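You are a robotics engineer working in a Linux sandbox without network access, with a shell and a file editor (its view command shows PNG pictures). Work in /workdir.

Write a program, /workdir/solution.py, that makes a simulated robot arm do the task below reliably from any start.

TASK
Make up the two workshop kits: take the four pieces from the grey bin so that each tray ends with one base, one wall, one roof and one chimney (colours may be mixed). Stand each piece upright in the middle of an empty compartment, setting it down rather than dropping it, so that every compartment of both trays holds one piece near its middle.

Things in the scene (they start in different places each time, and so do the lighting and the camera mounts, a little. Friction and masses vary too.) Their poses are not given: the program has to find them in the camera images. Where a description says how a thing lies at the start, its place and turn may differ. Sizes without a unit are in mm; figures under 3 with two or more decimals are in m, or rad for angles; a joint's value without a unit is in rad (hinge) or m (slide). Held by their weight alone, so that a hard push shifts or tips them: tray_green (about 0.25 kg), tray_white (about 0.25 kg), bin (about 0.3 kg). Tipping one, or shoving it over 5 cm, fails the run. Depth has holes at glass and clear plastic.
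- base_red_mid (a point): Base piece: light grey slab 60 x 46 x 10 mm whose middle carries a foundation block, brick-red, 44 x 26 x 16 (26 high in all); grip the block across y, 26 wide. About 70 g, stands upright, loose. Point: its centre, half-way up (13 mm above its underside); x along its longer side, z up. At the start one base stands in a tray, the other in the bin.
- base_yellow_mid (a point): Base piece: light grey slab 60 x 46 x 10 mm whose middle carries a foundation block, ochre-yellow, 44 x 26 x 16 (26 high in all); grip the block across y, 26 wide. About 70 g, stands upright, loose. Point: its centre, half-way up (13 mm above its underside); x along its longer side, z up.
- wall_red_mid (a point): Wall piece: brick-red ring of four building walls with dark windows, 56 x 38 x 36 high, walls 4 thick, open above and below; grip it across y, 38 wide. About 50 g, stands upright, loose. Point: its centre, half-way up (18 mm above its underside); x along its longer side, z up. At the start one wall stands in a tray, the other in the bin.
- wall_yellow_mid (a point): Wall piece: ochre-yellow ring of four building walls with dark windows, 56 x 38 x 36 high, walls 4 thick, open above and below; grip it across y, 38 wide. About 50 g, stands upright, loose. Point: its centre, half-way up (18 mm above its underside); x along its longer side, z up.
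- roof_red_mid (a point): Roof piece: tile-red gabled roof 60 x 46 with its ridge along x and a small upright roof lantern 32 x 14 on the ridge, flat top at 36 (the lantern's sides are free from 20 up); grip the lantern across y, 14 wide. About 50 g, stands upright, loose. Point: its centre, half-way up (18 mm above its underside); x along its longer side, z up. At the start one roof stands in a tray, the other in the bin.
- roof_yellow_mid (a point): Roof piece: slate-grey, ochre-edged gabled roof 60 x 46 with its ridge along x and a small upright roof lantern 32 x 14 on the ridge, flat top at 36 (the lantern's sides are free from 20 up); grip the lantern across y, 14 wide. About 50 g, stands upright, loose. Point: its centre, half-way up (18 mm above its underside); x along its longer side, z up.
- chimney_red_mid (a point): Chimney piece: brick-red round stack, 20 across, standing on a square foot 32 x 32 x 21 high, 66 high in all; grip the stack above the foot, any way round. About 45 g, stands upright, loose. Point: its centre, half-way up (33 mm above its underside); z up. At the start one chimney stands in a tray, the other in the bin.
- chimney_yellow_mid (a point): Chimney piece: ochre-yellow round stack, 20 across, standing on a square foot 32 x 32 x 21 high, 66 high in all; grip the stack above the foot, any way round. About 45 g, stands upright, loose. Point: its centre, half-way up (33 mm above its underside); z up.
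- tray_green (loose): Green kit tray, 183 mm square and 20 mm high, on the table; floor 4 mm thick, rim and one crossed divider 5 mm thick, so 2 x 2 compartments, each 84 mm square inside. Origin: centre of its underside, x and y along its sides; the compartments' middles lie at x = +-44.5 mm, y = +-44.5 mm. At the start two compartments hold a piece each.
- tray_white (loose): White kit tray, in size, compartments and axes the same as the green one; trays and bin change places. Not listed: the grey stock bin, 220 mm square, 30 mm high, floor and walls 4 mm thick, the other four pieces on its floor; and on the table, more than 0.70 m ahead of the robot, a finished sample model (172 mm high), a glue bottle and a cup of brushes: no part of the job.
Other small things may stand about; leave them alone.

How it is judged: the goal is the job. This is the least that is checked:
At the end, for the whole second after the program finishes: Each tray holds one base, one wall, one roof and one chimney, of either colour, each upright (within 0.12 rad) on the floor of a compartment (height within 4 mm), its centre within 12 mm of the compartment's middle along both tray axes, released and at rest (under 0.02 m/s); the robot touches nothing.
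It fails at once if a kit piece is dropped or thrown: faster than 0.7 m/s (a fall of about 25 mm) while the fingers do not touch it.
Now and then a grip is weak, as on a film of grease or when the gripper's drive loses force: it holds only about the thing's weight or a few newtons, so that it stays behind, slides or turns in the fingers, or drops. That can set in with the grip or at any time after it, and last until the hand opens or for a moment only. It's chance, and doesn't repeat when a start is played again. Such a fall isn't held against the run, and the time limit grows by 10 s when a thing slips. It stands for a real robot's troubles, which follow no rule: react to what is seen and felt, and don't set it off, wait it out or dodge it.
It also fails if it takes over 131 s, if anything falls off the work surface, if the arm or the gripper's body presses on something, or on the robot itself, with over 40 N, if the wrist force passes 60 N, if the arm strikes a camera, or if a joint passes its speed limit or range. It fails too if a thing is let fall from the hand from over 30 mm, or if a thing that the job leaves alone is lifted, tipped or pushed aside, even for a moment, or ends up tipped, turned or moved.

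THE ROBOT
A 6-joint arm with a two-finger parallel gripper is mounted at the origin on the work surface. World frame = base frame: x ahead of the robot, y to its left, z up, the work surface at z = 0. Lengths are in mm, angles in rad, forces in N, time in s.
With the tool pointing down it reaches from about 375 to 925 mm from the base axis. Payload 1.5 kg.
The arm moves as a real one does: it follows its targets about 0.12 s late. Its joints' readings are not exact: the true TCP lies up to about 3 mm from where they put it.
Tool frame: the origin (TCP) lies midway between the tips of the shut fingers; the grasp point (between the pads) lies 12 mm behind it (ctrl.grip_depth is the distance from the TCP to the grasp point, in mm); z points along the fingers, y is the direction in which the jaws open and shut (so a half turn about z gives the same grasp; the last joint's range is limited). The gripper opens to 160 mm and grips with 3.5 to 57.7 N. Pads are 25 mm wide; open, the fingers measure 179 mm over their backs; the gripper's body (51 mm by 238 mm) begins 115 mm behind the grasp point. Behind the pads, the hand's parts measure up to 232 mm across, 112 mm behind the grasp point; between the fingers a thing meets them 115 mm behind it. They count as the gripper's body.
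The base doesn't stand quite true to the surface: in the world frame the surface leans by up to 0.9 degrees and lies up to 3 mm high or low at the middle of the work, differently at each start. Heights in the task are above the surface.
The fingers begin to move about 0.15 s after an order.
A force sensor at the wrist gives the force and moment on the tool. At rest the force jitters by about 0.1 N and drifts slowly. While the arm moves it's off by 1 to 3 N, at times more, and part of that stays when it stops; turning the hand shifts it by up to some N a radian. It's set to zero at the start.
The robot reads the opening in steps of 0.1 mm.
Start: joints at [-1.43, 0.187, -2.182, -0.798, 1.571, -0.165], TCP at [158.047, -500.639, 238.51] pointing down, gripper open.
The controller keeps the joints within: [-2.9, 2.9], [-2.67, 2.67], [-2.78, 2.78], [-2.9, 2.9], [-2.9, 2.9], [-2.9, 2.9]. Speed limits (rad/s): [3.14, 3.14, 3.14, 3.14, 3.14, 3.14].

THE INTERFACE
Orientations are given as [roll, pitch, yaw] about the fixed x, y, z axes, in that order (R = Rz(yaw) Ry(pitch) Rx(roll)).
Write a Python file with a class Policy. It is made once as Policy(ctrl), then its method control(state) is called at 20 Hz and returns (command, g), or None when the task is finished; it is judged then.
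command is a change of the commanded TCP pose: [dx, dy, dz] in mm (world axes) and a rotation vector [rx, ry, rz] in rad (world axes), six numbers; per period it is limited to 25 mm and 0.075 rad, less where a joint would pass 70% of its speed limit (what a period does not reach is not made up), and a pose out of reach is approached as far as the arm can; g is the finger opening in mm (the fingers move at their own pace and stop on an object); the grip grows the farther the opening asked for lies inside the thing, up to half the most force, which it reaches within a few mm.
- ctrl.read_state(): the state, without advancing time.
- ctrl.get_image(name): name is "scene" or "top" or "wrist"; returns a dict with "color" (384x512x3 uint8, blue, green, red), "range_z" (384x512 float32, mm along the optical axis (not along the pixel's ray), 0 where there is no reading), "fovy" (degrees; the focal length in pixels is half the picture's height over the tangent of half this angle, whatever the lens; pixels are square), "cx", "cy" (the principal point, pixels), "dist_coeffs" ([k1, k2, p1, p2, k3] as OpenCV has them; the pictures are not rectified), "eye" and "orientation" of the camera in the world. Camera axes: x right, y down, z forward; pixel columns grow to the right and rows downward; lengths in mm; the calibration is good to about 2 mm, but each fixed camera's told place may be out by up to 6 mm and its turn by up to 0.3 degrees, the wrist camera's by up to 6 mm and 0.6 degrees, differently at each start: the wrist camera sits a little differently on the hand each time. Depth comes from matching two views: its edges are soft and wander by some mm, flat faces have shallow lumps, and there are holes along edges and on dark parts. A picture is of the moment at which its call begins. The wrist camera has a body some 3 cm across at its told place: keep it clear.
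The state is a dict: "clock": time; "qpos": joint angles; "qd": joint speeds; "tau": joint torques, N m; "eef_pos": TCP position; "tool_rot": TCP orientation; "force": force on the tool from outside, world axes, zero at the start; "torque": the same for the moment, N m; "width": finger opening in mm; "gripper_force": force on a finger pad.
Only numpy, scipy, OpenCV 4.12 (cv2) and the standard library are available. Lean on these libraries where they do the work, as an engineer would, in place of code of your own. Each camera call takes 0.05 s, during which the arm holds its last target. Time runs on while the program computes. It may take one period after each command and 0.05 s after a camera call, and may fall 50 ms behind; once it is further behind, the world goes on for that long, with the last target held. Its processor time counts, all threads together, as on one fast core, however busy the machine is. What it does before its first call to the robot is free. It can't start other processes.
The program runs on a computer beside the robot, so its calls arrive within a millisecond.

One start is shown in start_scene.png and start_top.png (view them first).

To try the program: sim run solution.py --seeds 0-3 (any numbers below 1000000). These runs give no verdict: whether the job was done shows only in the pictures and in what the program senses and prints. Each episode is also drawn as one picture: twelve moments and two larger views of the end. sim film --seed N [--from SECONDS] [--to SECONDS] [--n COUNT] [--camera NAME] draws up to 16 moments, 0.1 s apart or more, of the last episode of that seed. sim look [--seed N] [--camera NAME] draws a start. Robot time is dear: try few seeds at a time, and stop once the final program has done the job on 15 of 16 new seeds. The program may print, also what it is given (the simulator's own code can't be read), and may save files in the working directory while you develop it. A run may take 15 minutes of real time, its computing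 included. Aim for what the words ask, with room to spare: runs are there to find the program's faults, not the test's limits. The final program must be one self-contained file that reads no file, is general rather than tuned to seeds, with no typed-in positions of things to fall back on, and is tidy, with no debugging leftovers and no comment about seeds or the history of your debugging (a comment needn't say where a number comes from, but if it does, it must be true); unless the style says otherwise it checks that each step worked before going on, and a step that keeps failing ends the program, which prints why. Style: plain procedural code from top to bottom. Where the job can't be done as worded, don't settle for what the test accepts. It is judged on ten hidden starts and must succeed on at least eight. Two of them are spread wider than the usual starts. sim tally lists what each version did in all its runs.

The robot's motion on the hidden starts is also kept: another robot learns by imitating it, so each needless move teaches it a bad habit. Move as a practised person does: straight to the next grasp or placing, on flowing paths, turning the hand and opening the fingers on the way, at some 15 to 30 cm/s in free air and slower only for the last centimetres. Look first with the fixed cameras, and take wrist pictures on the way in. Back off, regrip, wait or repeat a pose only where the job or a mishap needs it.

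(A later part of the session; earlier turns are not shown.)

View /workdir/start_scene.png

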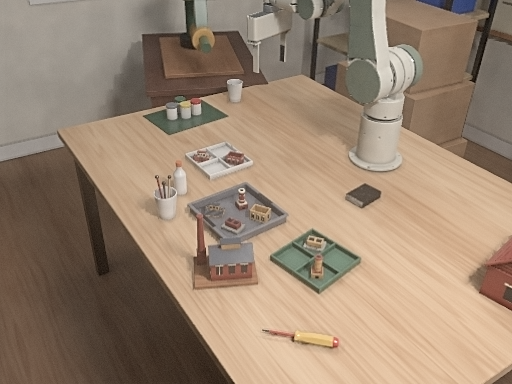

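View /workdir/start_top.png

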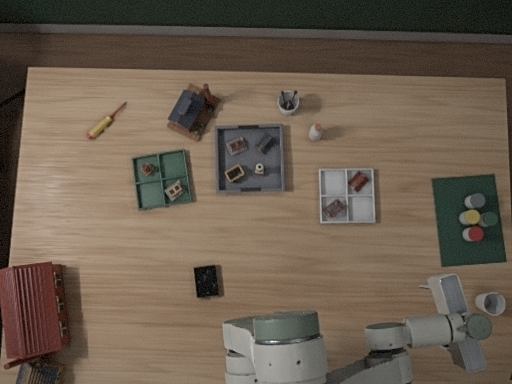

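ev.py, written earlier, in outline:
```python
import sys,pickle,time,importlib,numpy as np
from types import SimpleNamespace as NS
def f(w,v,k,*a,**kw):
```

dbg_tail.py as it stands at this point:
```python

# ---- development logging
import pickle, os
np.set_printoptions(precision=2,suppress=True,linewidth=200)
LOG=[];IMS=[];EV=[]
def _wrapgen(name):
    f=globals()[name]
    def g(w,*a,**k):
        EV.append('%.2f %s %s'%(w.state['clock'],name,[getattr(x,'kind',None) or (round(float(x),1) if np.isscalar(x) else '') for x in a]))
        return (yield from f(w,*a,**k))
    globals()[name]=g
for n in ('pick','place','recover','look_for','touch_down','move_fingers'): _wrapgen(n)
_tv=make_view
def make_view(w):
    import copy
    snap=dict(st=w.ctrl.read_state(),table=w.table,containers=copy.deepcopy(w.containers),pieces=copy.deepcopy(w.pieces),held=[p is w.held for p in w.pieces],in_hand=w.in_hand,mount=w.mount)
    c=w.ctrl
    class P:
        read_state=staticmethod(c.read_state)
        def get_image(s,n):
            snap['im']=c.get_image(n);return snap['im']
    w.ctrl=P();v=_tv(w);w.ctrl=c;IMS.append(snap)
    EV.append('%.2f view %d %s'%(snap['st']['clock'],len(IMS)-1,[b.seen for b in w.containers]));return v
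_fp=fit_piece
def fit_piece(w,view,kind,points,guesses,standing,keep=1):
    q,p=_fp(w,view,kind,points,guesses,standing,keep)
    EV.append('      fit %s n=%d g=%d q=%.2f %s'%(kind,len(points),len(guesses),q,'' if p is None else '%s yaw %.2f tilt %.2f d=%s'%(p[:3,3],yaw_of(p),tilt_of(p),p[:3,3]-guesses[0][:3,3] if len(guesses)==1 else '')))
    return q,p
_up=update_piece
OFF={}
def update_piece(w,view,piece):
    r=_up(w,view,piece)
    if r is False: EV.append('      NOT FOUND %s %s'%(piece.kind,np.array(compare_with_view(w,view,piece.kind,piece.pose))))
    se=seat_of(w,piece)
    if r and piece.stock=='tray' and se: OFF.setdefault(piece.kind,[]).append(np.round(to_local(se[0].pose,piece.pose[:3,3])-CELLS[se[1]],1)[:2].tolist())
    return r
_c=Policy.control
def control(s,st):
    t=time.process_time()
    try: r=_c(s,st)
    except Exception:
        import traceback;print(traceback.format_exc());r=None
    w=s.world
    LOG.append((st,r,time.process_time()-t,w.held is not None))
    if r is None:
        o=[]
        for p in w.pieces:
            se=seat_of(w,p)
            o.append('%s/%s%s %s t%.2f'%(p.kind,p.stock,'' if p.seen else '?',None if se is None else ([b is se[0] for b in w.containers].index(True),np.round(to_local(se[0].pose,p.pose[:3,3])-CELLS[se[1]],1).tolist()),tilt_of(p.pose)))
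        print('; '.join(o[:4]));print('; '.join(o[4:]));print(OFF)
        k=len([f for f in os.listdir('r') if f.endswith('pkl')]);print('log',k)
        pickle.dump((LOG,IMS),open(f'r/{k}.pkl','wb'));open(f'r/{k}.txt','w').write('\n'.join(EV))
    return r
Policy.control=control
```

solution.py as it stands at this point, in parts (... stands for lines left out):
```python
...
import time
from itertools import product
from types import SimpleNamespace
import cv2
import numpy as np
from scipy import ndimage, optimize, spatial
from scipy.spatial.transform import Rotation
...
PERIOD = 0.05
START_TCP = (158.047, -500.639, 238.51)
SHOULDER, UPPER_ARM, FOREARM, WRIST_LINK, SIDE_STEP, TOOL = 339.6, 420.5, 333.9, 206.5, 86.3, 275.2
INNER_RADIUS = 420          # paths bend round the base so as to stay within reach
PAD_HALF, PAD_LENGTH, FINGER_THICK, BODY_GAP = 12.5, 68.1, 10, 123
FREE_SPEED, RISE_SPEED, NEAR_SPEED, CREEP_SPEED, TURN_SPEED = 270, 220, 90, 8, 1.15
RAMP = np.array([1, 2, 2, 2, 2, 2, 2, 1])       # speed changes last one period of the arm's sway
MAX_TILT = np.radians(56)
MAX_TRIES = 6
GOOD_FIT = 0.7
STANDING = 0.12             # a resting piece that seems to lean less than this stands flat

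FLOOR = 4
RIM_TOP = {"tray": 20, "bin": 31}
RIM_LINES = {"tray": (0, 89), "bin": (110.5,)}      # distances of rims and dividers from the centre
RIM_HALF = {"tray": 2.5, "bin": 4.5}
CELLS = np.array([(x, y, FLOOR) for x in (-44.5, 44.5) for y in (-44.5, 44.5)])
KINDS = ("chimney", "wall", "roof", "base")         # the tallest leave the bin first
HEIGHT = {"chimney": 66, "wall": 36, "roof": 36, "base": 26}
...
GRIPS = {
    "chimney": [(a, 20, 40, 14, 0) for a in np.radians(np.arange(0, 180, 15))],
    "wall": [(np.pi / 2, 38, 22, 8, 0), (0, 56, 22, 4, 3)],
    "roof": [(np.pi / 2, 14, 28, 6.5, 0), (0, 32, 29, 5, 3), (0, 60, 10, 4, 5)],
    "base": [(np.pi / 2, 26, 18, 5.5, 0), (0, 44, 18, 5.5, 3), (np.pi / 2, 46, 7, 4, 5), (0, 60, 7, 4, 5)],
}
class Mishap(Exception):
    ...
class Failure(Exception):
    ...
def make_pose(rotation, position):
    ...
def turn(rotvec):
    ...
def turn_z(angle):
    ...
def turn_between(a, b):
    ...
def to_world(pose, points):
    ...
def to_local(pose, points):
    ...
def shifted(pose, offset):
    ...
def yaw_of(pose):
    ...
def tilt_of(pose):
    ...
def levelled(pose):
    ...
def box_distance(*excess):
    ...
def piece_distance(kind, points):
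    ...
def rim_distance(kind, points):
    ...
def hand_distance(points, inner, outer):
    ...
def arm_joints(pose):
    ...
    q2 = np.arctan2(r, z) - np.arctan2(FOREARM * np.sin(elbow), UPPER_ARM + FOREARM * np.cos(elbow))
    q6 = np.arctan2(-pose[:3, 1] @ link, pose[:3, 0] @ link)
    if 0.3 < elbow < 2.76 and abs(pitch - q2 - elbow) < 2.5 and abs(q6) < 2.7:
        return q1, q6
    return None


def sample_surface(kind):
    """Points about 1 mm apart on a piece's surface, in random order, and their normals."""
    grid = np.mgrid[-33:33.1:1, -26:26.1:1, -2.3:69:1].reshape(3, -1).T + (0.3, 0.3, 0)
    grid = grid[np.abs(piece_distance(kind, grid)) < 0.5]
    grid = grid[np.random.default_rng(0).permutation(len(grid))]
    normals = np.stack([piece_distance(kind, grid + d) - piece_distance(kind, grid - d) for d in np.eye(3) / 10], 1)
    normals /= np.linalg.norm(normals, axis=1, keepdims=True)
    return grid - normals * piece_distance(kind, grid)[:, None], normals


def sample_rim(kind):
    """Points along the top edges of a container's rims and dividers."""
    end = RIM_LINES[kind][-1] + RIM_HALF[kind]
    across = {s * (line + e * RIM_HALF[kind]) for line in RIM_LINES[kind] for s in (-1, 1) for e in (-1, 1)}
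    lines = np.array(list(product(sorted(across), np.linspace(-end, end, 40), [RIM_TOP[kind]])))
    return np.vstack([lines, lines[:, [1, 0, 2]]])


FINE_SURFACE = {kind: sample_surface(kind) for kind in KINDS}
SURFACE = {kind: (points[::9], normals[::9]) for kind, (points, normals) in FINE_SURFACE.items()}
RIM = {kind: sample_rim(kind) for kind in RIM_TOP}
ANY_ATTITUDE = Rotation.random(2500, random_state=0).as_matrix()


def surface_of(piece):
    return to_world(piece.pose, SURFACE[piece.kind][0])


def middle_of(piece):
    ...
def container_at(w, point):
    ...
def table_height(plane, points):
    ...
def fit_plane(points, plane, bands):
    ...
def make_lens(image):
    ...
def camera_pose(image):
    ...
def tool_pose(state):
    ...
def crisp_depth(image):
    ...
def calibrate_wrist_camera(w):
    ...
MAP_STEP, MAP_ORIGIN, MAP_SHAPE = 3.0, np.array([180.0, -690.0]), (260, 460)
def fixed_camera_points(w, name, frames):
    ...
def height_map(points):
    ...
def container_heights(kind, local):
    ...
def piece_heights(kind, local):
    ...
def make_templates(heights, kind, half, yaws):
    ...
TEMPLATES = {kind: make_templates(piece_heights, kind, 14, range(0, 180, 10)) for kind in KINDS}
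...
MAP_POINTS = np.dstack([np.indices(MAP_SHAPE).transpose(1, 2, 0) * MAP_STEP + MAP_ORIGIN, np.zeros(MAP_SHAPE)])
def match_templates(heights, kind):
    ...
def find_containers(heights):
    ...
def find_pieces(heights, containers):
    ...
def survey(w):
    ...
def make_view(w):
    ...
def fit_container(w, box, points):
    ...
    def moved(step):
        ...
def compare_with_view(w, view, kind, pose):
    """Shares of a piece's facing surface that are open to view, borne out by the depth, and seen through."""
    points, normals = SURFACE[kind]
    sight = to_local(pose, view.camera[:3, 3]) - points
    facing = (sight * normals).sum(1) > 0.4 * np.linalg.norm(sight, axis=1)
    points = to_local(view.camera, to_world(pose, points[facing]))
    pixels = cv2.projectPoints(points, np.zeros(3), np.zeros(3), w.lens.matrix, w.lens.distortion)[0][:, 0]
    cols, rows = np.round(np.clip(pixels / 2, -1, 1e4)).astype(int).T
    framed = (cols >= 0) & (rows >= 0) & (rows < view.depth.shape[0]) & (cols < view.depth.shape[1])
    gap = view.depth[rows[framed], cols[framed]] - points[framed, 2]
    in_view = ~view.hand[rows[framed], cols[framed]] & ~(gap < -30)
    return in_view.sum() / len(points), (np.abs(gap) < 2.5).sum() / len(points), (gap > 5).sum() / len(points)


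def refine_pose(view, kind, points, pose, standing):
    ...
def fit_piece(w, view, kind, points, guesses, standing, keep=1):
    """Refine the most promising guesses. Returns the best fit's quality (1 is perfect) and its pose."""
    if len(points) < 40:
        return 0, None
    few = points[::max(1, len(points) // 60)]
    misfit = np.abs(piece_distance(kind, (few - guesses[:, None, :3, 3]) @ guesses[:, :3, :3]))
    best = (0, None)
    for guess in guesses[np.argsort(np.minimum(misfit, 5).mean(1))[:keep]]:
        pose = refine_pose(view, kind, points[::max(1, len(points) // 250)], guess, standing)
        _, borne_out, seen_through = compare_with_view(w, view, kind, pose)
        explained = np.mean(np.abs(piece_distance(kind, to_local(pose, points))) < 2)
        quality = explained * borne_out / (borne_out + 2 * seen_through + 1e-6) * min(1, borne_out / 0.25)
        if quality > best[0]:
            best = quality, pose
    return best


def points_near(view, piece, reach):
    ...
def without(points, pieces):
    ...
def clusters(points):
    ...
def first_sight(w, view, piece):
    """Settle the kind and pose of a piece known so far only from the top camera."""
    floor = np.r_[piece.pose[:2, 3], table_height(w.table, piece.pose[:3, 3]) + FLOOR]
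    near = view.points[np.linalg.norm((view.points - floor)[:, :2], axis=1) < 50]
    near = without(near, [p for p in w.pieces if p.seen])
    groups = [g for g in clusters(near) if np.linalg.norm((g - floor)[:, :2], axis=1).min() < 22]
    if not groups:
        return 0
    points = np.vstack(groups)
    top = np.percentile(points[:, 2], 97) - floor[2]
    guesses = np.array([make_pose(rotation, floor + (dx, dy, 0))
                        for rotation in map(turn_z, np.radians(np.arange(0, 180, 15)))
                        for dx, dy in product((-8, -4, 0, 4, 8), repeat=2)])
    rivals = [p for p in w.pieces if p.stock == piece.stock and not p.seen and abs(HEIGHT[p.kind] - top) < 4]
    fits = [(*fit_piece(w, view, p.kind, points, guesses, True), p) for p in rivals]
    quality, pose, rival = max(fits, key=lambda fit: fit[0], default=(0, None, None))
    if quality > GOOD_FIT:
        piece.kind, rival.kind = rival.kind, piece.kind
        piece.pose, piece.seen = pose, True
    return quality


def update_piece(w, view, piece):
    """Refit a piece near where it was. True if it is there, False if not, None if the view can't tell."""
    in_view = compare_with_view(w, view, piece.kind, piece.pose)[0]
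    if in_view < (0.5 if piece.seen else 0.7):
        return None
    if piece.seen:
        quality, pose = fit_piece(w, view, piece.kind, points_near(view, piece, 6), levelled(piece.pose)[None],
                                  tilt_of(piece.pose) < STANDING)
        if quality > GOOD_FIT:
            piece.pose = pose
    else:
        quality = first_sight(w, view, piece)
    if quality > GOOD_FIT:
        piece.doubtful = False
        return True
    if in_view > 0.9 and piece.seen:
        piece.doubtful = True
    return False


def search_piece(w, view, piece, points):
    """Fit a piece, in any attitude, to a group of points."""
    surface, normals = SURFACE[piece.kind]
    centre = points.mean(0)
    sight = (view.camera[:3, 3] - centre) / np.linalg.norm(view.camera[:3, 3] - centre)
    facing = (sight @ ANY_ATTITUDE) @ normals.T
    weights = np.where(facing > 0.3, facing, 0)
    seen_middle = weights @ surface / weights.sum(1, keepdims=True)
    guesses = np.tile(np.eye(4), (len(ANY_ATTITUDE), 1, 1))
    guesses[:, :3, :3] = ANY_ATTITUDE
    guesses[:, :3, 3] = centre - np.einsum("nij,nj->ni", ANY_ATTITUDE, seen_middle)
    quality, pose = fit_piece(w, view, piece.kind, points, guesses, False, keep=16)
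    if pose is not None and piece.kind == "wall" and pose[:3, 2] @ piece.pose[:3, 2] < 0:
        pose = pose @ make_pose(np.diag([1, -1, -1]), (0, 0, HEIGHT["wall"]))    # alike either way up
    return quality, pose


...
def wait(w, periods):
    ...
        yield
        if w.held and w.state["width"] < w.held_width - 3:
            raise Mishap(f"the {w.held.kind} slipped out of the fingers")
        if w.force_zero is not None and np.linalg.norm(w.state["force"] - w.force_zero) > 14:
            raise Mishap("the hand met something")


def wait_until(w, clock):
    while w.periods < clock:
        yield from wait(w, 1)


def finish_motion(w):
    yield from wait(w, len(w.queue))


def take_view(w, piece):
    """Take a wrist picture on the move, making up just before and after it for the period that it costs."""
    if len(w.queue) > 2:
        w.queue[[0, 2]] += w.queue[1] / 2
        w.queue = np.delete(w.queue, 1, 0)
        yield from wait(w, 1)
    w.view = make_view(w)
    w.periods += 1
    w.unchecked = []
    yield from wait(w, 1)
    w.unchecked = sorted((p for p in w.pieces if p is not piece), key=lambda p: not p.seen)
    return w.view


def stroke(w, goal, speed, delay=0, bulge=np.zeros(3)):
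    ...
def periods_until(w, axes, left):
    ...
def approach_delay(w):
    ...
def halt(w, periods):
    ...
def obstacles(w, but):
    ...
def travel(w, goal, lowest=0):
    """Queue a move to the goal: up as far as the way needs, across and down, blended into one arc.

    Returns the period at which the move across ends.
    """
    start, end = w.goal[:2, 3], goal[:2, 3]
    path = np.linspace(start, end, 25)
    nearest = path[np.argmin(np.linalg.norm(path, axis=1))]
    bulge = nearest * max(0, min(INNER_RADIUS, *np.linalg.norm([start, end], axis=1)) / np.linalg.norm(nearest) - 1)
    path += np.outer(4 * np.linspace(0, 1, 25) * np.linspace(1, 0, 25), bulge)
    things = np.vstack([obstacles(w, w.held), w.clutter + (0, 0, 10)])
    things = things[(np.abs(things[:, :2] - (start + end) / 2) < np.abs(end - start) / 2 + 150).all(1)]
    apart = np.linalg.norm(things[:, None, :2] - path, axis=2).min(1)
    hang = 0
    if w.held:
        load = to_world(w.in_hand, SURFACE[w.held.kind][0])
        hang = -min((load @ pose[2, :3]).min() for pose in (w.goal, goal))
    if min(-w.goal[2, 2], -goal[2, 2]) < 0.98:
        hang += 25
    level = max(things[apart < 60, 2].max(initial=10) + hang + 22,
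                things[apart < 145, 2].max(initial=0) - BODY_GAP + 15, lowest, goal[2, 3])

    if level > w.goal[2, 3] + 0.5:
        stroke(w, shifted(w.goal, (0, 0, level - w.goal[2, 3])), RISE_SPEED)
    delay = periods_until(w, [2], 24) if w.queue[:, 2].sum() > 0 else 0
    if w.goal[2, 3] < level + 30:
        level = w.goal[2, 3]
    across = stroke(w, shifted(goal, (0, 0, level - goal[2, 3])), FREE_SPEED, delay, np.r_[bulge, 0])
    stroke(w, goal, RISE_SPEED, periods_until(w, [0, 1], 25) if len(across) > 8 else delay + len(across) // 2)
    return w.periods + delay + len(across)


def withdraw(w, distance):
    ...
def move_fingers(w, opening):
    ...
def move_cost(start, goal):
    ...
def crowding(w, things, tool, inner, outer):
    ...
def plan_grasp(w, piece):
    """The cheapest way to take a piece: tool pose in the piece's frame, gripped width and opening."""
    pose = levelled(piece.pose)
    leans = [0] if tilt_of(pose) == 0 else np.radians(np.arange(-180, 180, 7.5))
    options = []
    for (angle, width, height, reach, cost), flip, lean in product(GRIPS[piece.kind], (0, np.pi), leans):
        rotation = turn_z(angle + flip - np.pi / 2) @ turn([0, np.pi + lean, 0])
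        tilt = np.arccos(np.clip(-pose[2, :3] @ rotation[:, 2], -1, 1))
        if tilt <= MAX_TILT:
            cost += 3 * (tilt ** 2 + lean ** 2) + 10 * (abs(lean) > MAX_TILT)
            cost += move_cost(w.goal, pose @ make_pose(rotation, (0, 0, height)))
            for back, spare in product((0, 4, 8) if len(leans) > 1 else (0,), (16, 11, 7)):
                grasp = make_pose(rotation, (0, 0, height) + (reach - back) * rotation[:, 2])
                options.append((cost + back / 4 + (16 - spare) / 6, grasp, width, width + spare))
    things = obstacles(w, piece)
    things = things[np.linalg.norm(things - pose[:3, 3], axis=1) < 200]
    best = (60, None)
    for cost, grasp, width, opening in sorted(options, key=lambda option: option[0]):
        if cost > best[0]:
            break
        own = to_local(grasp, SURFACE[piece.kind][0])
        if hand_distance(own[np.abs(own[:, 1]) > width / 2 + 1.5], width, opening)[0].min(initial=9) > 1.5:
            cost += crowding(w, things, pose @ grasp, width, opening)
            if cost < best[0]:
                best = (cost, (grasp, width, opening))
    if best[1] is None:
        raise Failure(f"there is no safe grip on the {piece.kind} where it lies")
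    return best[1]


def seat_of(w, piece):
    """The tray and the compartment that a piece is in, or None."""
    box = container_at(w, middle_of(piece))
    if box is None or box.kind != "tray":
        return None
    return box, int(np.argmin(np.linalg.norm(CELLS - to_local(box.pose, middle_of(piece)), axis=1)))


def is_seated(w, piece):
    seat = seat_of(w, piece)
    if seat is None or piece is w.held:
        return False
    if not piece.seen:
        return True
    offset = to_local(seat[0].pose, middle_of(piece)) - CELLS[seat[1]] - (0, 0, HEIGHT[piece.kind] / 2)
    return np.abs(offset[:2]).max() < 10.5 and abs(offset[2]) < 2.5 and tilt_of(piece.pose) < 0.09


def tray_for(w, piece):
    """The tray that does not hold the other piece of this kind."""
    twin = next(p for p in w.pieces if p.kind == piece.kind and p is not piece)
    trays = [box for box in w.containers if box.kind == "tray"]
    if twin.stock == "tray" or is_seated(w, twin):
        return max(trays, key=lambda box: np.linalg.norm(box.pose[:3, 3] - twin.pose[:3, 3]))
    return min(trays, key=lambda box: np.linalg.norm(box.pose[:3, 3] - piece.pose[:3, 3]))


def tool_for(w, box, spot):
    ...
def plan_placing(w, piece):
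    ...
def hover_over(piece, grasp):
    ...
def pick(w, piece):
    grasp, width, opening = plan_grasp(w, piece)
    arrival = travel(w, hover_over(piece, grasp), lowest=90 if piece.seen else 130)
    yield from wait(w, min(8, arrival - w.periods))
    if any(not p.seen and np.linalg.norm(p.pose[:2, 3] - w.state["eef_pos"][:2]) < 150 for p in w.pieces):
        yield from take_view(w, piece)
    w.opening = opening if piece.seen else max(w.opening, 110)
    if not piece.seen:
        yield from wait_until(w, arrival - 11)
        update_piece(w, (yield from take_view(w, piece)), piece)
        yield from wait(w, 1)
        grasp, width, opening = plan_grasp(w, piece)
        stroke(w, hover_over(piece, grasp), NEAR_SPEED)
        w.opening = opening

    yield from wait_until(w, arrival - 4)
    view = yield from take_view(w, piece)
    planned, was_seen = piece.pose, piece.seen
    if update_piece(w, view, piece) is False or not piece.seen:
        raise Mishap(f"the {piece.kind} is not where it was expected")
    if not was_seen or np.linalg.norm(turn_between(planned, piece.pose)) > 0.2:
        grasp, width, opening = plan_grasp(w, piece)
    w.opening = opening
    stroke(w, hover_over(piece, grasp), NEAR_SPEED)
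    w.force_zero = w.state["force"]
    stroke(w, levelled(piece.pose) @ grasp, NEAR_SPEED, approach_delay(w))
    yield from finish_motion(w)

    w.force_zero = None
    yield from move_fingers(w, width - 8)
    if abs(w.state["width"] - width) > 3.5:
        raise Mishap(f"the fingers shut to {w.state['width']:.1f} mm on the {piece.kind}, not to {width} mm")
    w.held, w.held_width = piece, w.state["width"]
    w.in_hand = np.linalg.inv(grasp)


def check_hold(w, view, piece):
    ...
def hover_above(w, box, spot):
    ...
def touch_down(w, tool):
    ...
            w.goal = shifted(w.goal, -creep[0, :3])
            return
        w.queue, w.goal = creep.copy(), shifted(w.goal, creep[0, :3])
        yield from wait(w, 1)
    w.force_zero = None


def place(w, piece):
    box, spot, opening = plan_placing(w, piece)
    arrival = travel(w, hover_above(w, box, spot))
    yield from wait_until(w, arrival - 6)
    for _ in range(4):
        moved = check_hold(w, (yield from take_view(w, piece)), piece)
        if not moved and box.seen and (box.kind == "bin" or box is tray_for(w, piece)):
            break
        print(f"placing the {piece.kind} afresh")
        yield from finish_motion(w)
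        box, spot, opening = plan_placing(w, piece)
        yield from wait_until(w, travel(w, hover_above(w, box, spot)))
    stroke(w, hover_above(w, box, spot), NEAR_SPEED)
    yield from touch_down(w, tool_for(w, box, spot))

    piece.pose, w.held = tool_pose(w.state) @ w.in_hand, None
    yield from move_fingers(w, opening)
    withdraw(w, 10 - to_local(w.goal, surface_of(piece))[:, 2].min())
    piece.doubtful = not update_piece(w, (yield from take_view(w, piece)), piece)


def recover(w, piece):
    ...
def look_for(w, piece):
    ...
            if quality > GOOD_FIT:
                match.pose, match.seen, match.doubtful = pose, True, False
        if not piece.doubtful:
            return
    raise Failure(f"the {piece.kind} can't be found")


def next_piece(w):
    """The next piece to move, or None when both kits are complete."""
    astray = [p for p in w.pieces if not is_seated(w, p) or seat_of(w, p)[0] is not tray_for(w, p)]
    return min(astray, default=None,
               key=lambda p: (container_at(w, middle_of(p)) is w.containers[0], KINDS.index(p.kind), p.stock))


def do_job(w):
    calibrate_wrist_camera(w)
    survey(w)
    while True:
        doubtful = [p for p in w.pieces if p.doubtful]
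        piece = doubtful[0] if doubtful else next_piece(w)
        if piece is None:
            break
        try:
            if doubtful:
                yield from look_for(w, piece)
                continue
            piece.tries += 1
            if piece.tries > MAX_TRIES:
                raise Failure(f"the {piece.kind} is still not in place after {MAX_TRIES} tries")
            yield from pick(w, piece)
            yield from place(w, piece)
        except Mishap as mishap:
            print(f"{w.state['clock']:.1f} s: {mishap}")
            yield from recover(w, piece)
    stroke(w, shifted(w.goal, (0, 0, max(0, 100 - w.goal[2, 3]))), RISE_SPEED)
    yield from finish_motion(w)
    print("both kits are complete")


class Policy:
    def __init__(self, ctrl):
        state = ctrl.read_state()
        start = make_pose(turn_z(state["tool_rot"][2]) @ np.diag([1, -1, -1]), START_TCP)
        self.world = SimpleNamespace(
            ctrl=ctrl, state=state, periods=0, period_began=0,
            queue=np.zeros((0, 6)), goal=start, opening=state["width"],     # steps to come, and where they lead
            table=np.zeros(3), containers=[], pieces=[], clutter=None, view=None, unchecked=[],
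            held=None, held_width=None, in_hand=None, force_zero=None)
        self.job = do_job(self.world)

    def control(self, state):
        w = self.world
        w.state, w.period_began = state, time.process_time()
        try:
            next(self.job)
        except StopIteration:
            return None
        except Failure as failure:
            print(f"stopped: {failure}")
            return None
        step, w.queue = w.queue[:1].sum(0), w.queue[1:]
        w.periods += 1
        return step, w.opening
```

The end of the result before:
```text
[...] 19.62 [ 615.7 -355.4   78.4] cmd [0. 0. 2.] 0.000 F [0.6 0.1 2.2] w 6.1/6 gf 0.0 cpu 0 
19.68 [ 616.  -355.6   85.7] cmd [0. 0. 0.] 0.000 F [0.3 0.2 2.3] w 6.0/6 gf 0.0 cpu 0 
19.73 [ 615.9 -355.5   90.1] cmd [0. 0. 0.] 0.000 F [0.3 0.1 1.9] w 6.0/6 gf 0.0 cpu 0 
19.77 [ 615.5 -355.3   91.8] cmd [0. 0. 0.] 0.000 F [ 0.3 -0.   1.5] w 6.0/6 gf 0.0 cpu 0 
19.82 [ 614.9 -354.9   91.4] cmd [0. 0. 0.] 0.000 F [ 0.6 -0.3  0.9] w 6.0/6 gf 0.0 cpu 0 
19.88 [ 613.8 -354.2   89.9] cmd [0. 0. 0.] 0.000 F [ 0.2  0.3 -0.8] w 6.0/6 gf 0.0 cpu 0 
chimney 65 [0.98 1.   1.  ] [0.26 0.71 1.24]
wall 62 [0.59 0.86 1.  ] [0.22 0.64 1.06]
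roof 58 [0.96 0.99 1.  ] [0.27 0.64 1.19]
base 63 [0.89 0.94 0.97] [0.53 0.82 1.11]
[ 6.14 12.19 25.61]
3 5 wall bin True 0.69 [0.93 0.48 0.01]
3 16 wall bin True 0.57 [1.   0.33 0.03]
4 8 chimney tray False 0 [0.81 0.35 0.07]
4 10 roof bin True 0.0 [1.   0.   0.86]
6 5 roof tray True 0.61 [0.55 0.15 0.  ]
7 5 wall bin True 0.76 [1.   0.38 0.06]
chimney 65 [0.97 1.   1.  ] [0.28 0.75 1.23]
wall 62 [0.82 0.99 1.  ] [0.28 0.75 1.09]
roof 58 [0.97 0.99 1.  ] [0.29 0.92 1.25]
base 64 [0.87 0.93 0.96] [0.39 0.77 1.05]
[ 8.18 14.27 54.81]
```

```bash
cd /workdir; cat > o3.py <<'E'
import sys;sys.argv=['','solution']
from ev import *
import cv2
T=[]
for k,i,kind,stk in((3,5,'wall','bin'),(3,16,'wall','bin'),(7,5,'wall','bin'),(6,5,'roof','tray')):
    sn=pickle.load(open(f'r/{k}.pkl','rb'))[1][i];w=world(sn);v=S.make_view(w)
    p=[p for p in w.pieces if p.kind==kind and p.stock==stk][0];P=S.points_near(v,p,6)
    q,pose=S.fit_piece(w,v,kind,P,S.levelled(p.pose)[None],True);Q=S.to_local(pose,P);print(q,pose[:3,3]-p.pose[:3,3],S.to_local(pose,v.camera[:3,3]))
    o=[]
    for a,b,c in((0,1,200),(0,2,330),(1,2,330)):
        I=np.full((400,480,3),255,np.uint8)
        for x in S.FINE_SURFACE[kind][0][::2]: I[int(c-x[b]*7),int(240+x[a]*7)]=(200,200,200)
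        for x,d in zip(Q,S.piece_distance(kind,Q)): cv2.circle(I,(int(240+x[a]*7),int(c-x[b]*7)),1,(0,0,255) if abs(d)>2 else (0,0,0),-1)
        o.append(I)
    T.append(np.vstack(o))
cv2.imwrite('a.png',np.hstack(T))
E
python3 o3.py
```

View /workdir/a.png

```text
0.6896437502752583 [-1.48 -1.73  0.24] [ 58.99  15.19 291.97]
0.5747812357578885 [-0.85 -1.04 -0.67] [ 21.25   2.98 327.25]
0.7647043304529765 [-0.33  0.64 -0.19] [-50.42  -2.42 284.07]
0.6051242051546456 [0.89 0.79 0.17] [  21.45 -123.65  267.66]
```

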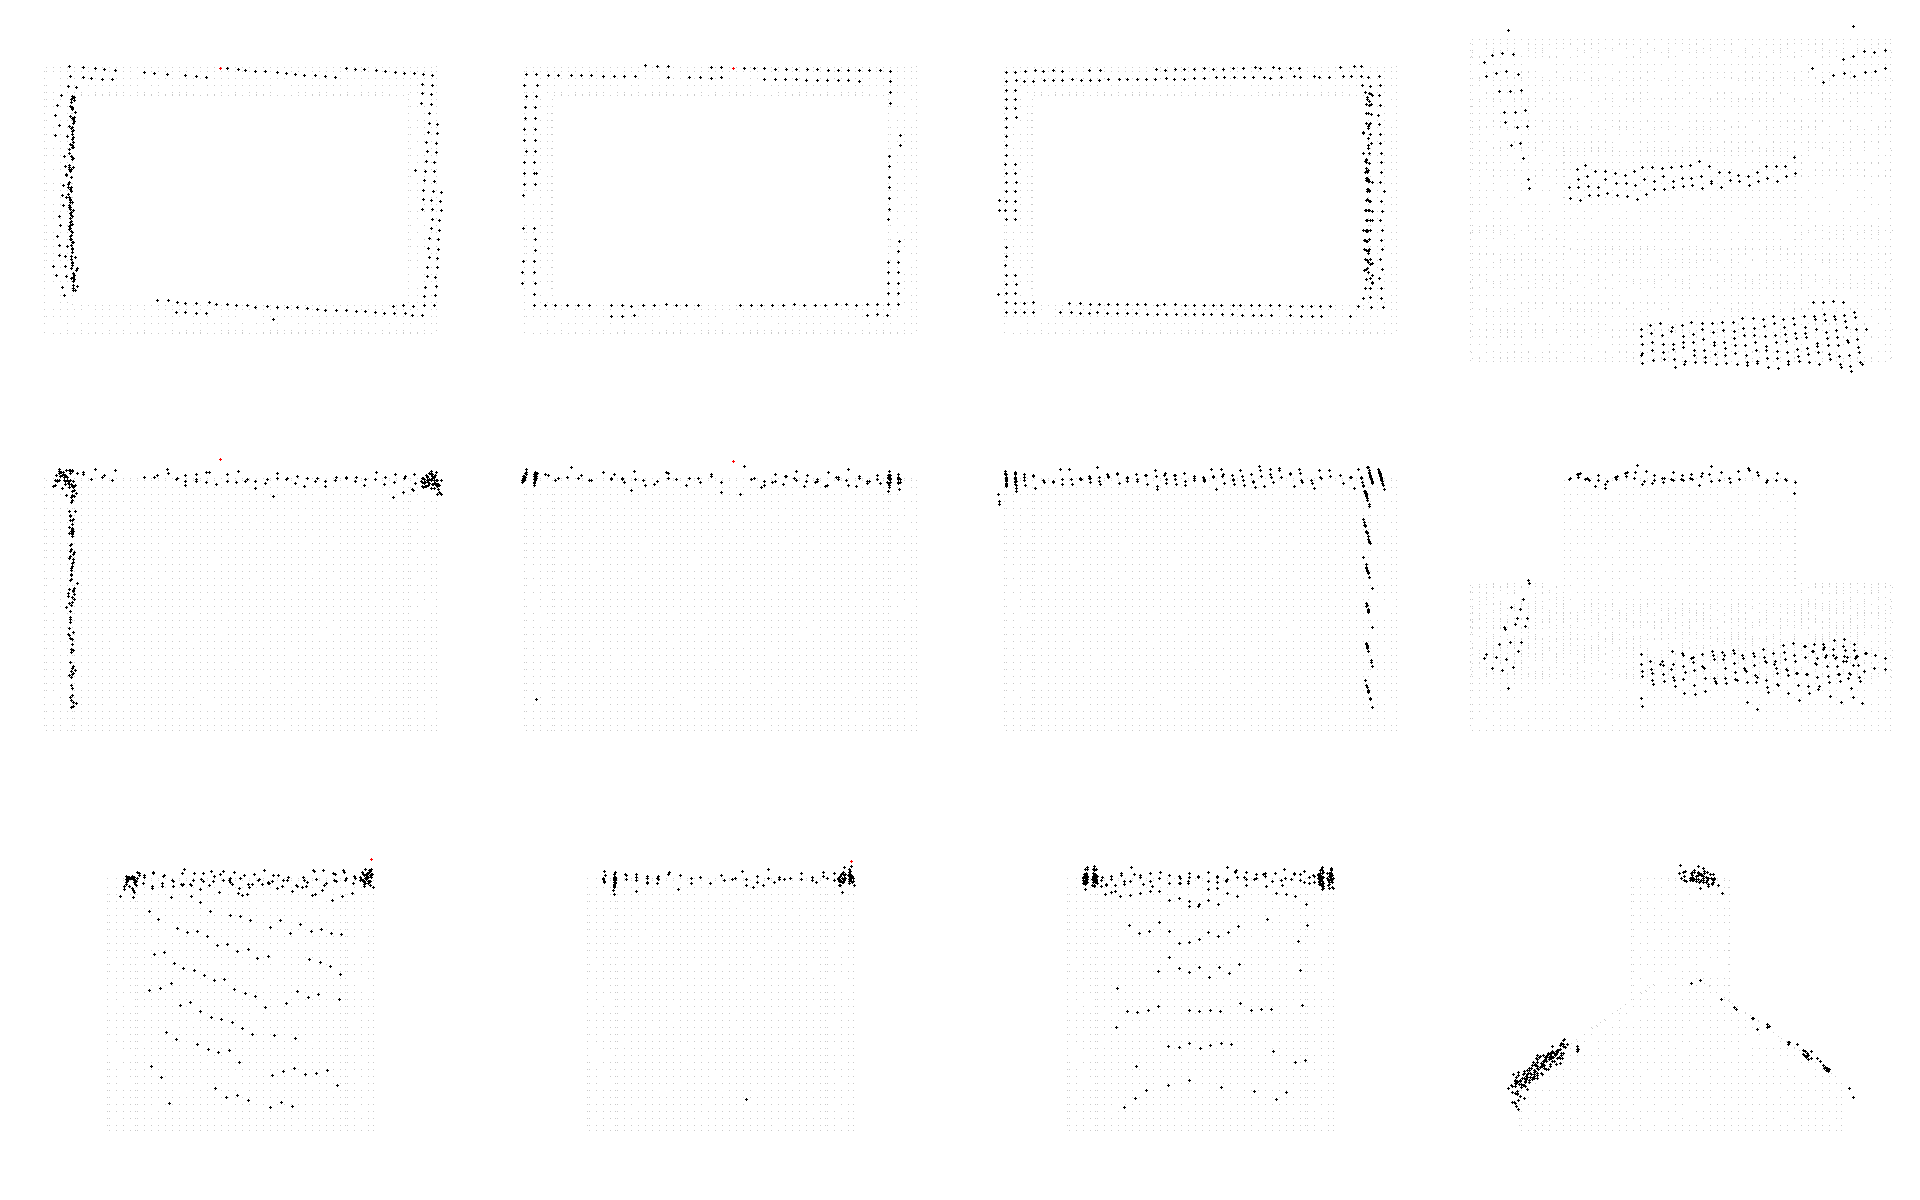

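```bash
cd /workdir; cat edh.py - > ed4.py <<'E'
between("def sample_surface","    normals = np.stack",'''def sample_surface(kind):
    """Points about 1 mm apart on a piece's surface, in random order, and their normals."""
    grid = np.mgrid[-32.5:33, -25.5:26, -1.5:69].reshape(3, -1).T
    grid = np.random.default_rng(0).permutation(grid[np.abs(piece_distance(kind, grid) - 0.4) < 0.5])
''')
between("FINE_SURFACE = {","RIM = {",'''SURFACE, FACES = {}, {}
for name in KINDS:
    samples, sample_normals = sample_surface(name)
    off_edge = piece_distance(name, samples - 1.3 * sample_normals) < -1.1      # depth is missing along edges
    SURFACE[name] = samples[::8]
    FACES[name] = samples[off_edge], sample_normals[off_edge]
''')
rep("FINE_SURFACE[kind]","FACES[kind]")
rep("    points, normals = SURFACE[kind]\n","    points, normals = (a[::6] for a in FACES[kind])\n")
rep("    surface, normals = SURFACE[piece.kind]\n","    surface, normals = (a[::10] for a in FACES[piece.kind])\n")
rep("SURFACE[piece.kind][0]","SURFACE[piece.kind]",0)
rep("SURFACE[w.held.kind][0]","SURFACE[w.held.kind]")
rep("_, borne_out, seen_through = compare","in_view, borne_out, seen_through = compare")
rep("quality = explained * borne_out / (borne_out + 2 * seen_through + 1e-6) * min(1, borne_out / 0.25)",
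    "quality = explained * borne_out / max(borne_out + 2 * seen_through, 0.35 * in_view, 0.1)")
between("    if quality > GOOD_FIT:\n        piece.doubtful = False","def search_piece",'''    if quality > GOOD_FIT:
        piece.doubtful = False
        seat = seat_of(w, piece)
        if seat and seat[0].in_view:
            piece.offsets.append(offset_in(seat, piece))
        return True
    if in_view > 0.9 and piece.seen and quality < 0.5:
        doubt(piece)
    return False


def doubt(piece):
    piece.doubtful, piece.offsets = True, []


''')
rep("(0.5 if piece.seen else 0.7)","(0.55 if piece.seen else 0.65)")
between("def is_seated","def tray_for",'''def offset_in(seat, piece):
    """How far a piece's centre is from where it belongs in a compartment, along the tray's axes."""
    return to_local(seat[0].pose, middle_of(piece)) - CELLS[seat[1]] - (0, 0, HEIGHT[piece.kind] / 2)


def is_seated(w, piece):
    seat = seat_of(w, piece)
    if seat is None or piece is w.held:
        return False
    if not piece.seen:
        return True
    offset = np.abs(np.median(piece.offsets or [offset_in(seat, piece)], axis=0))
    return offset[:2].max() < CENTRED and offset[2] < 3 and tilt_of(piece.pose) < STANDING


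''')
rep("GOOD_FIT = 0.7\n","GOOD_FIT = 0.7\nCENTRED = 10                # a piece farther than this from its compartment's middle is moved\nWEAK_GRIP = 10              # N; a sound grip is near 29\n")
rep("product((0, 4, 8) if len(leans) > 1 else (0,), (16, 11, 7))","product((0, 2.5, 5, 6.5, 10) if reach > 10 else (0, 2.5, 5, 6.5), (16, 11, 7))")
rep("cost + back / 4 +","cost + back / 6 +")
between("def wait_until","def finish_motion",'''def wait_until(w, period, piece):
    """Wait for a period to come, and meanwhile glance at any piece not yet seen closely that comes into view."""
    while w.periods < period:
        camera = tool_pose(w.state) @ w.mount
        if period - w.periods > 7 and w.periods - w.view_period > 9 and any(
                not p.seen and p is not piece and is_framed(to_local(camera, middle_of(p))) for p in w.pieces):
            yield from take_view(w, piece)
        else:
            yield from wait(w, 1)


def is_framed(point):
    """Whether a point in the wrist camera's frame lies in the part of the picture that is clear of the hand."""
    return abs(point[0]) < 0.5 * point[2] and -0.38 * point[2] < point[1] < 0.06 * point[2]


''')
rep("    w.periods += 1\n    w.unchecked = []\n","    w.periods += 1\n    w.view_period, w.unchecked = w.periods, []\n")
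rep("view=None, unchecked","view=None, view_period=0, unchecked")
rep('''    if any(not p.seen and np.linalg.norm(p.pose[:2, 3] - w.state["eef_pos"][:2]) < 150 for p in w.pieces):
        yield from take_view(w, piece)
''','')
rep("arrival - 11)","arrival - 11, piece)");rep("arrival - 4)","arrival - 4, piece)");rep("arrival - 6)","arrival - 6, piece)")
rep("hover_above(w, box, spot)))\n    stroke","hover_above(w, box, spot)), piece)\n    stroke")
rep("    w.in_hand = np.linalg.inv(grasp)\n","    w.in_hand, w.taken_from, piece.offsets = np.linalg.inv(grasp), levelled(piece.pose), []\n")
rep("in_hand=None, ","in_hand=None, taken_from=None, ")
rep('''    arrival = travel(w, hover_above(w, box, spot))
''','''    arrival = travel(w, hover_above(w, box, spot))
    for _ in range(periods_until(w, [0, 1], np.linalg.norm(w.queue[:, :2].sum(0)) - 1)):
        if w.state["gripper_force"] < WEAK_GRIP:
            print(f"{w.state['clock']:.1f} s: the grip on the {piece.kind} is weak; putting it back")
            yield from put_back(w, piece)
            return
        yield from wait(w, 1)
''')
between("\n    piece.pose, w.held = tool_pose(w.state) @ w.in_hand, None","def next_piece",'''    yield from let_go(w, piece, opening)


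def recover(w, piece):
    """After a mishap: stop, free the hand, and have the piece and the kit around it looked at again."""
    bumped, w.force_zero = w.force_zero is not None, None
    held, w.held, w.unchecked = w.held, None, []
    where = tool_pose(w.state)
    yield from halt(w, 0 if bumped else 4)
    if held:
        piece.pose = where @ w.in_hand
    if w.opening < w.state["width"] + 1:
        yield from move_fingers(w, w.state["width"] + 16)
    withdraw(w, 10 - min(0, to_local(w.goal, surface_of(piece))[:, 2].min()))
    doubt(piece)
    for other in w.pieces:
        if (held or bumped) and is_seated(w, other) and np.linalg.norm(other.pose[:2, 3] - where[:2, 3]) < 110:
            doubt(other)


def look_for(w, piece):
    """Look down from above on where a piece was last known to be, then more widely, until it is found."""
    last = middle_of(piece)
    azimuth = np.arctan2(last[1], last[0])
    for height, back, swing in ((110, 0, 0), (140, 50, 1.2), (240, 60, 0), (150, -90, 0), (150, 180, 0)):
        heading = yaw_of(w.goal) - azimuth
        heading = np.arctan2(np.sin(heading), np.cos(heading))
        rotation = turn_z(azimuth + np.clip(heading - np.sign(heading) * swing, -2, 2)) @ np.diag([1, -1, -1])
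        position = np.r_[last[:2], height] - back * rotation[:, 0]
        if back == 0 and np.linalg.norm(position[:2] - w.goal[:2, 3]) < 60:
            position[:2] = w.goal[:2, 3]
        position[:2] *= np.clip(np.hypot(*position[:2]), 400, 880) / np.hypot(*position[:2])
        travel(w, make_pose(rotation, position))
        yield from wait(w, min(6, len(w.queue)))
        w.opening = 110
        yield from wait(w, max(len(w.queue), 10))
        view = yield from take_view(w, piece)
        w.unchecked = []
        for other in w.pieces:
            update_piece(w, view, other)
        loose = without(view.points, [p for p in w.pieces if not p.doubtful])
        groups = [g for g in clusters(loose) if np.ptp(g[:, :2], axis=0).max() < 130]
        for group in sorted(groups, key=lambda g: np.linalg.norm(g.mean(0) - last))[:4]:
            fits = [(*search_piece(w, view, p, group), p) for p in w.pieces if p.doubtful]
            quality, pose, match = max(fits, key=lambda fit: fit[0], default=(0, None, None))
            if quality > GOOD_FIT:
                match.pose, match.seen, match.doubtful = pose, True, False
        if not piece.doubtful:
            return
    raise Failure(f"the {piece.kind} can't be found")


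''')
rep("def place(w",'''def let_go(w, piece, opening):
    """Open the fingers, and check on the way out that the piece stands where it was put."""
    piece.pose, w.held = tool_pose(w.state) @ w.in_hand, None
    yield from move_fingers(w, opening)
    withdraw(w, 10 - to_local(w.goal, surface_of(piece))[:, 2].min())
    if not update_piece(w, (yield from take_view(w, piece)), piece):
        doubt(piece)


def put_back(w, piece):
    """Break off the lift and set the piece down where it was taken from."""
    yield from halt(w, 1)
    yield from wait(w, 1)
    check_hold(w, (yield from take_view(w, piece)), piece)
    lowest = to_world(w.taken_from, SURFACE[piece.kind])[:, 2].min()
    yield from touch_down(w, shifted(w.goal, (0, 0, lowest - surface_of(piece)[:, 2].min())))
    yield from let_go(w, piece, w.held_width + 8)


def place(w''')
between("def do_job","        try:",'''def do_job(w):
    calibrate_wrist_camera(w)
    survey(w)
    piece = None
    while True:
        doubtful = sorted((p for p in w.pieces if p.doubtful), key=lambda p: p is not piece)
        piece = doubtful[0] if doubtful else next_piece(w)
        if piece is None:
            doubtful = [p for p in w.pieces if not p.seen]
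            if not doubtful:
                break
            piece = doubtful[0]
            doubt(piece)
''')
open('solution.py','w').write(s)
E
python3 ed4.py; sed -i 's/FINE_SURFACE/FACES/' o3.py;  export OMP_NUM_THREADS=1;python3 ev.py solution 1 2 3 4 5 6 7
sed -i "s/'touch_down',/'touch_down','put_back',/" dbg_tail.py; cat solution.py dbg_tail.py > dbg.py; sim run dbg.py --seeds 3,9,10,11
```

```text
4 8 chimney tray False 0 [0.82 0.36 0.06]
4 10 roof bin True 0.01 [1.   0.   0.89]
6 2 wall tray False 0.41 [0.68 0.02 0.4 ]
chimney 65 [0.98 1.   1.  ] [0.26 0.71 1.09]
wall 65 [0.99 1.   1.  ] [0.29 0.61 0.83]
roof 57 [0.98 0.99 1.  ] [0.24 0.48 0.65]
base 64 [0.99 0.99 1.  ] [0.33 0.63 1.01]
[10.92 18.88 55.2 ]
seed 3: ran (40.48 s, 0.33 s of it while the program computed)
  peaks (forces smoothed over 0.04 s; joint_speed as a share of its limit): {'wrist_N': 7.25, 'joint_speed': 0.29}
  printed:
    both kits are complete
    chimney/bin (2, [1.3, -1.5, -0.1]) t0.00; roof/bin (1, [-0.0, 0.9, 0.1]) t0.00; base/bin (1, [0.5, 0.4, 0.1]) t0.00; wall/bin (2, [1.4, 1.2, 0.0]) t0.00
    wall/tray (1, [0.5, 1.4, 0.2]) t0.00; chimney/tray (1, [-0.8, 2.3, 0.0]) t0.00; base/tray (2, [1.0, -0.1, 0.1]) t0.01; roof/tray (2, [3.3, -2.9, -0.0]) t0.00
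    {'wall': [[2.3, 3.2], [0.6, 3.0], [0.6, 1.1], [0.5, 1.4]], 'chimney': [[1.0, 1.6], [0.8, 0.7], [-0.2, 1.1], [-0.2, 2.6], [-0.8, 2.3]], 'roof': [[5.6, -1.1], [5.2, -1.8], [5.2, -1.7], [5.2, -1.7], [5.2, -2.4], [4.9, -1.3], [4.2, -3.3], [3.3, -2.9]], 'base': [[16.5, -9.9], [16.3, -9.8], [16.2, -9.3], [1.0, -0.1]]}
    log 10
seed 9: ran (33.82 s, 0.27 s of it while the program computed)
  peaks (forces smoothed over 0.04 s; joint_speed as a share of its limit): {'wrist_N': 5.49, 'joint_speed': 0.24}
  printed:
    both kits are complete
    roof/bin (2, [-0.2, -1.0, 0.0]) t0.00; chimney/bin (1, [1.9, -0.9, 0.3]) t0.00; base/bin (2, [0.1, -0.6, 0.2]) t0.00; wall/bin (1, [-0.2, -0.3, 0.2]) t0.00
    roof/tray (1, [1.3, 1.2, 0.2]) t0.00; base/tray (1, [4.4, 4.3, 0.1]) t0.00; wall/tray (2, [-2.5, 1.4, 0.3]) t0.00; chimney/tray (2, [5.0, 2.6, 0.4]) t0.00
    {'roof': [[2.7, 1.2], [1.2, 1.1], [1.7, 0.5], [1.3, 1.2]], 'wall': [[-1.2, 2.8], [-1.2, 2.9], [-2.1, 1.6], [-2.5, 1.4]], 'chimney': [[5.8, 2.6], [4.7, 1.9], [5.7, 1.8], [5.9, 1.8], [5.4, 2.4], [5.0, 2.6]], 'base': [[4.0, 4.4], [4.1, 4.7], [5.5, 4.3], [4.4, 4.3]]}
    log 9
seed 10: ran (33.65 s, 0.35 s of it while the program computed)
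  peaks (forces smoothed over 0.04 s; joint_speed as a share of its limit): {'wrist_N': 5.28, 'joint_speed': 0.48}
  printed:
    both kits are complete
    chimney/bin (1, [2.3, -1.9, 0.1]) t0.00; roof/bin (2, [0.4, 1.3, -0.1]) t0.00; base/bin (1, [-0.3, 0.4, 0.1]) t0.00; wall/bin (2, [2.6, -0.0, 0.2]) t0.00
    roof/tray (1, [-2.5, -1.8, -0.2]) t0.00; wall/tray (1, [-3.7, -7.0, -0.1]) t0.00; base/tray (2, [1.5, -4.0, -0.0]) t0.00; chimney/tray (2, [1.8, 4.0, -0.0]) t0.00
    {'wall': [[-2.1, -6.1], [-3.4, -7.6], [-3.7, -7.0]], 'roof': [[-0.9, -1.2], [-2.3, -2.3], [-2.5, -1.8]], 'base': [[2.5, -1.8], [4.2, -3.5], [1.8, -3.8], [1.5, -4.0]], 'chimney': [[3.6, 4.4], [2.7, 3.7], [2.3, 3.8], [2.7, 3.7], [2.3, 3.9], [1.8, 4.0]]}
    log 8
seed 11: ran (38.65 s, 0.3 s of it while the program computed)
  peaks (forces smoothed over 0.04 s; joint_speed as a share of its limit): {'wrist_N': 20.37, 'joint_speed': 0.35}
  printed:
    18.9 s: the fingers shut to 17.6 mm on the roof, not to 14 mm
    22.0 s: the hand met something
    25.2 s: the fingers shut to 22.4 mm on the roof, not to 14 mm
    28.7 s: the fingers shut to 22.1 mm on the roof, not to 14 mm
    32.1 s: the fingers shut to 22.4 mm on the roof, not to 14 mm
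    35.6 s: the fingers shut to 21.8 mm on the roof, not to 14 mm
    stopped: the roof is still not in place after 6 tries
    chimney/bin (2, [-0.8, -3.1, 0.5]) t0.00; roof/bin None t0.00; base/bin None t0.00; wall/bin (1, [0.6, -0.0, 0.0]) t0.00
    chimney/tray (1, [-5.0, -1.4, 0.2]) t0.00; base/tray (1, [-3.5, 1.3, 0.0]) t0.00; roof/tray? (2, [1.5, 1.6, 0.0]) t0.01; wall/tray (2, [-3.2, -2.9, 0.2]) t0.00
    {'base': [[-2.4, 1.6], [-2.4, 1.1], [-3.5, 1.3]], 'chimney': [[-3.4, -2.4], [-4.8, -1.3], [-5.0, -1.4]], 'wall': [[-3.2, -2.9]]}
    log 11
seed 3 drawn, picture: /workdir/pics/film_27_3.png
seed 9 drawn, picture: /workdir/pics/film_27_9.png
seed 10 drawn, picture: /workdir/pics/film_27_10.png
seed 11 drawn, picture: /workdir/pics/film_27_11.png
4 run
```

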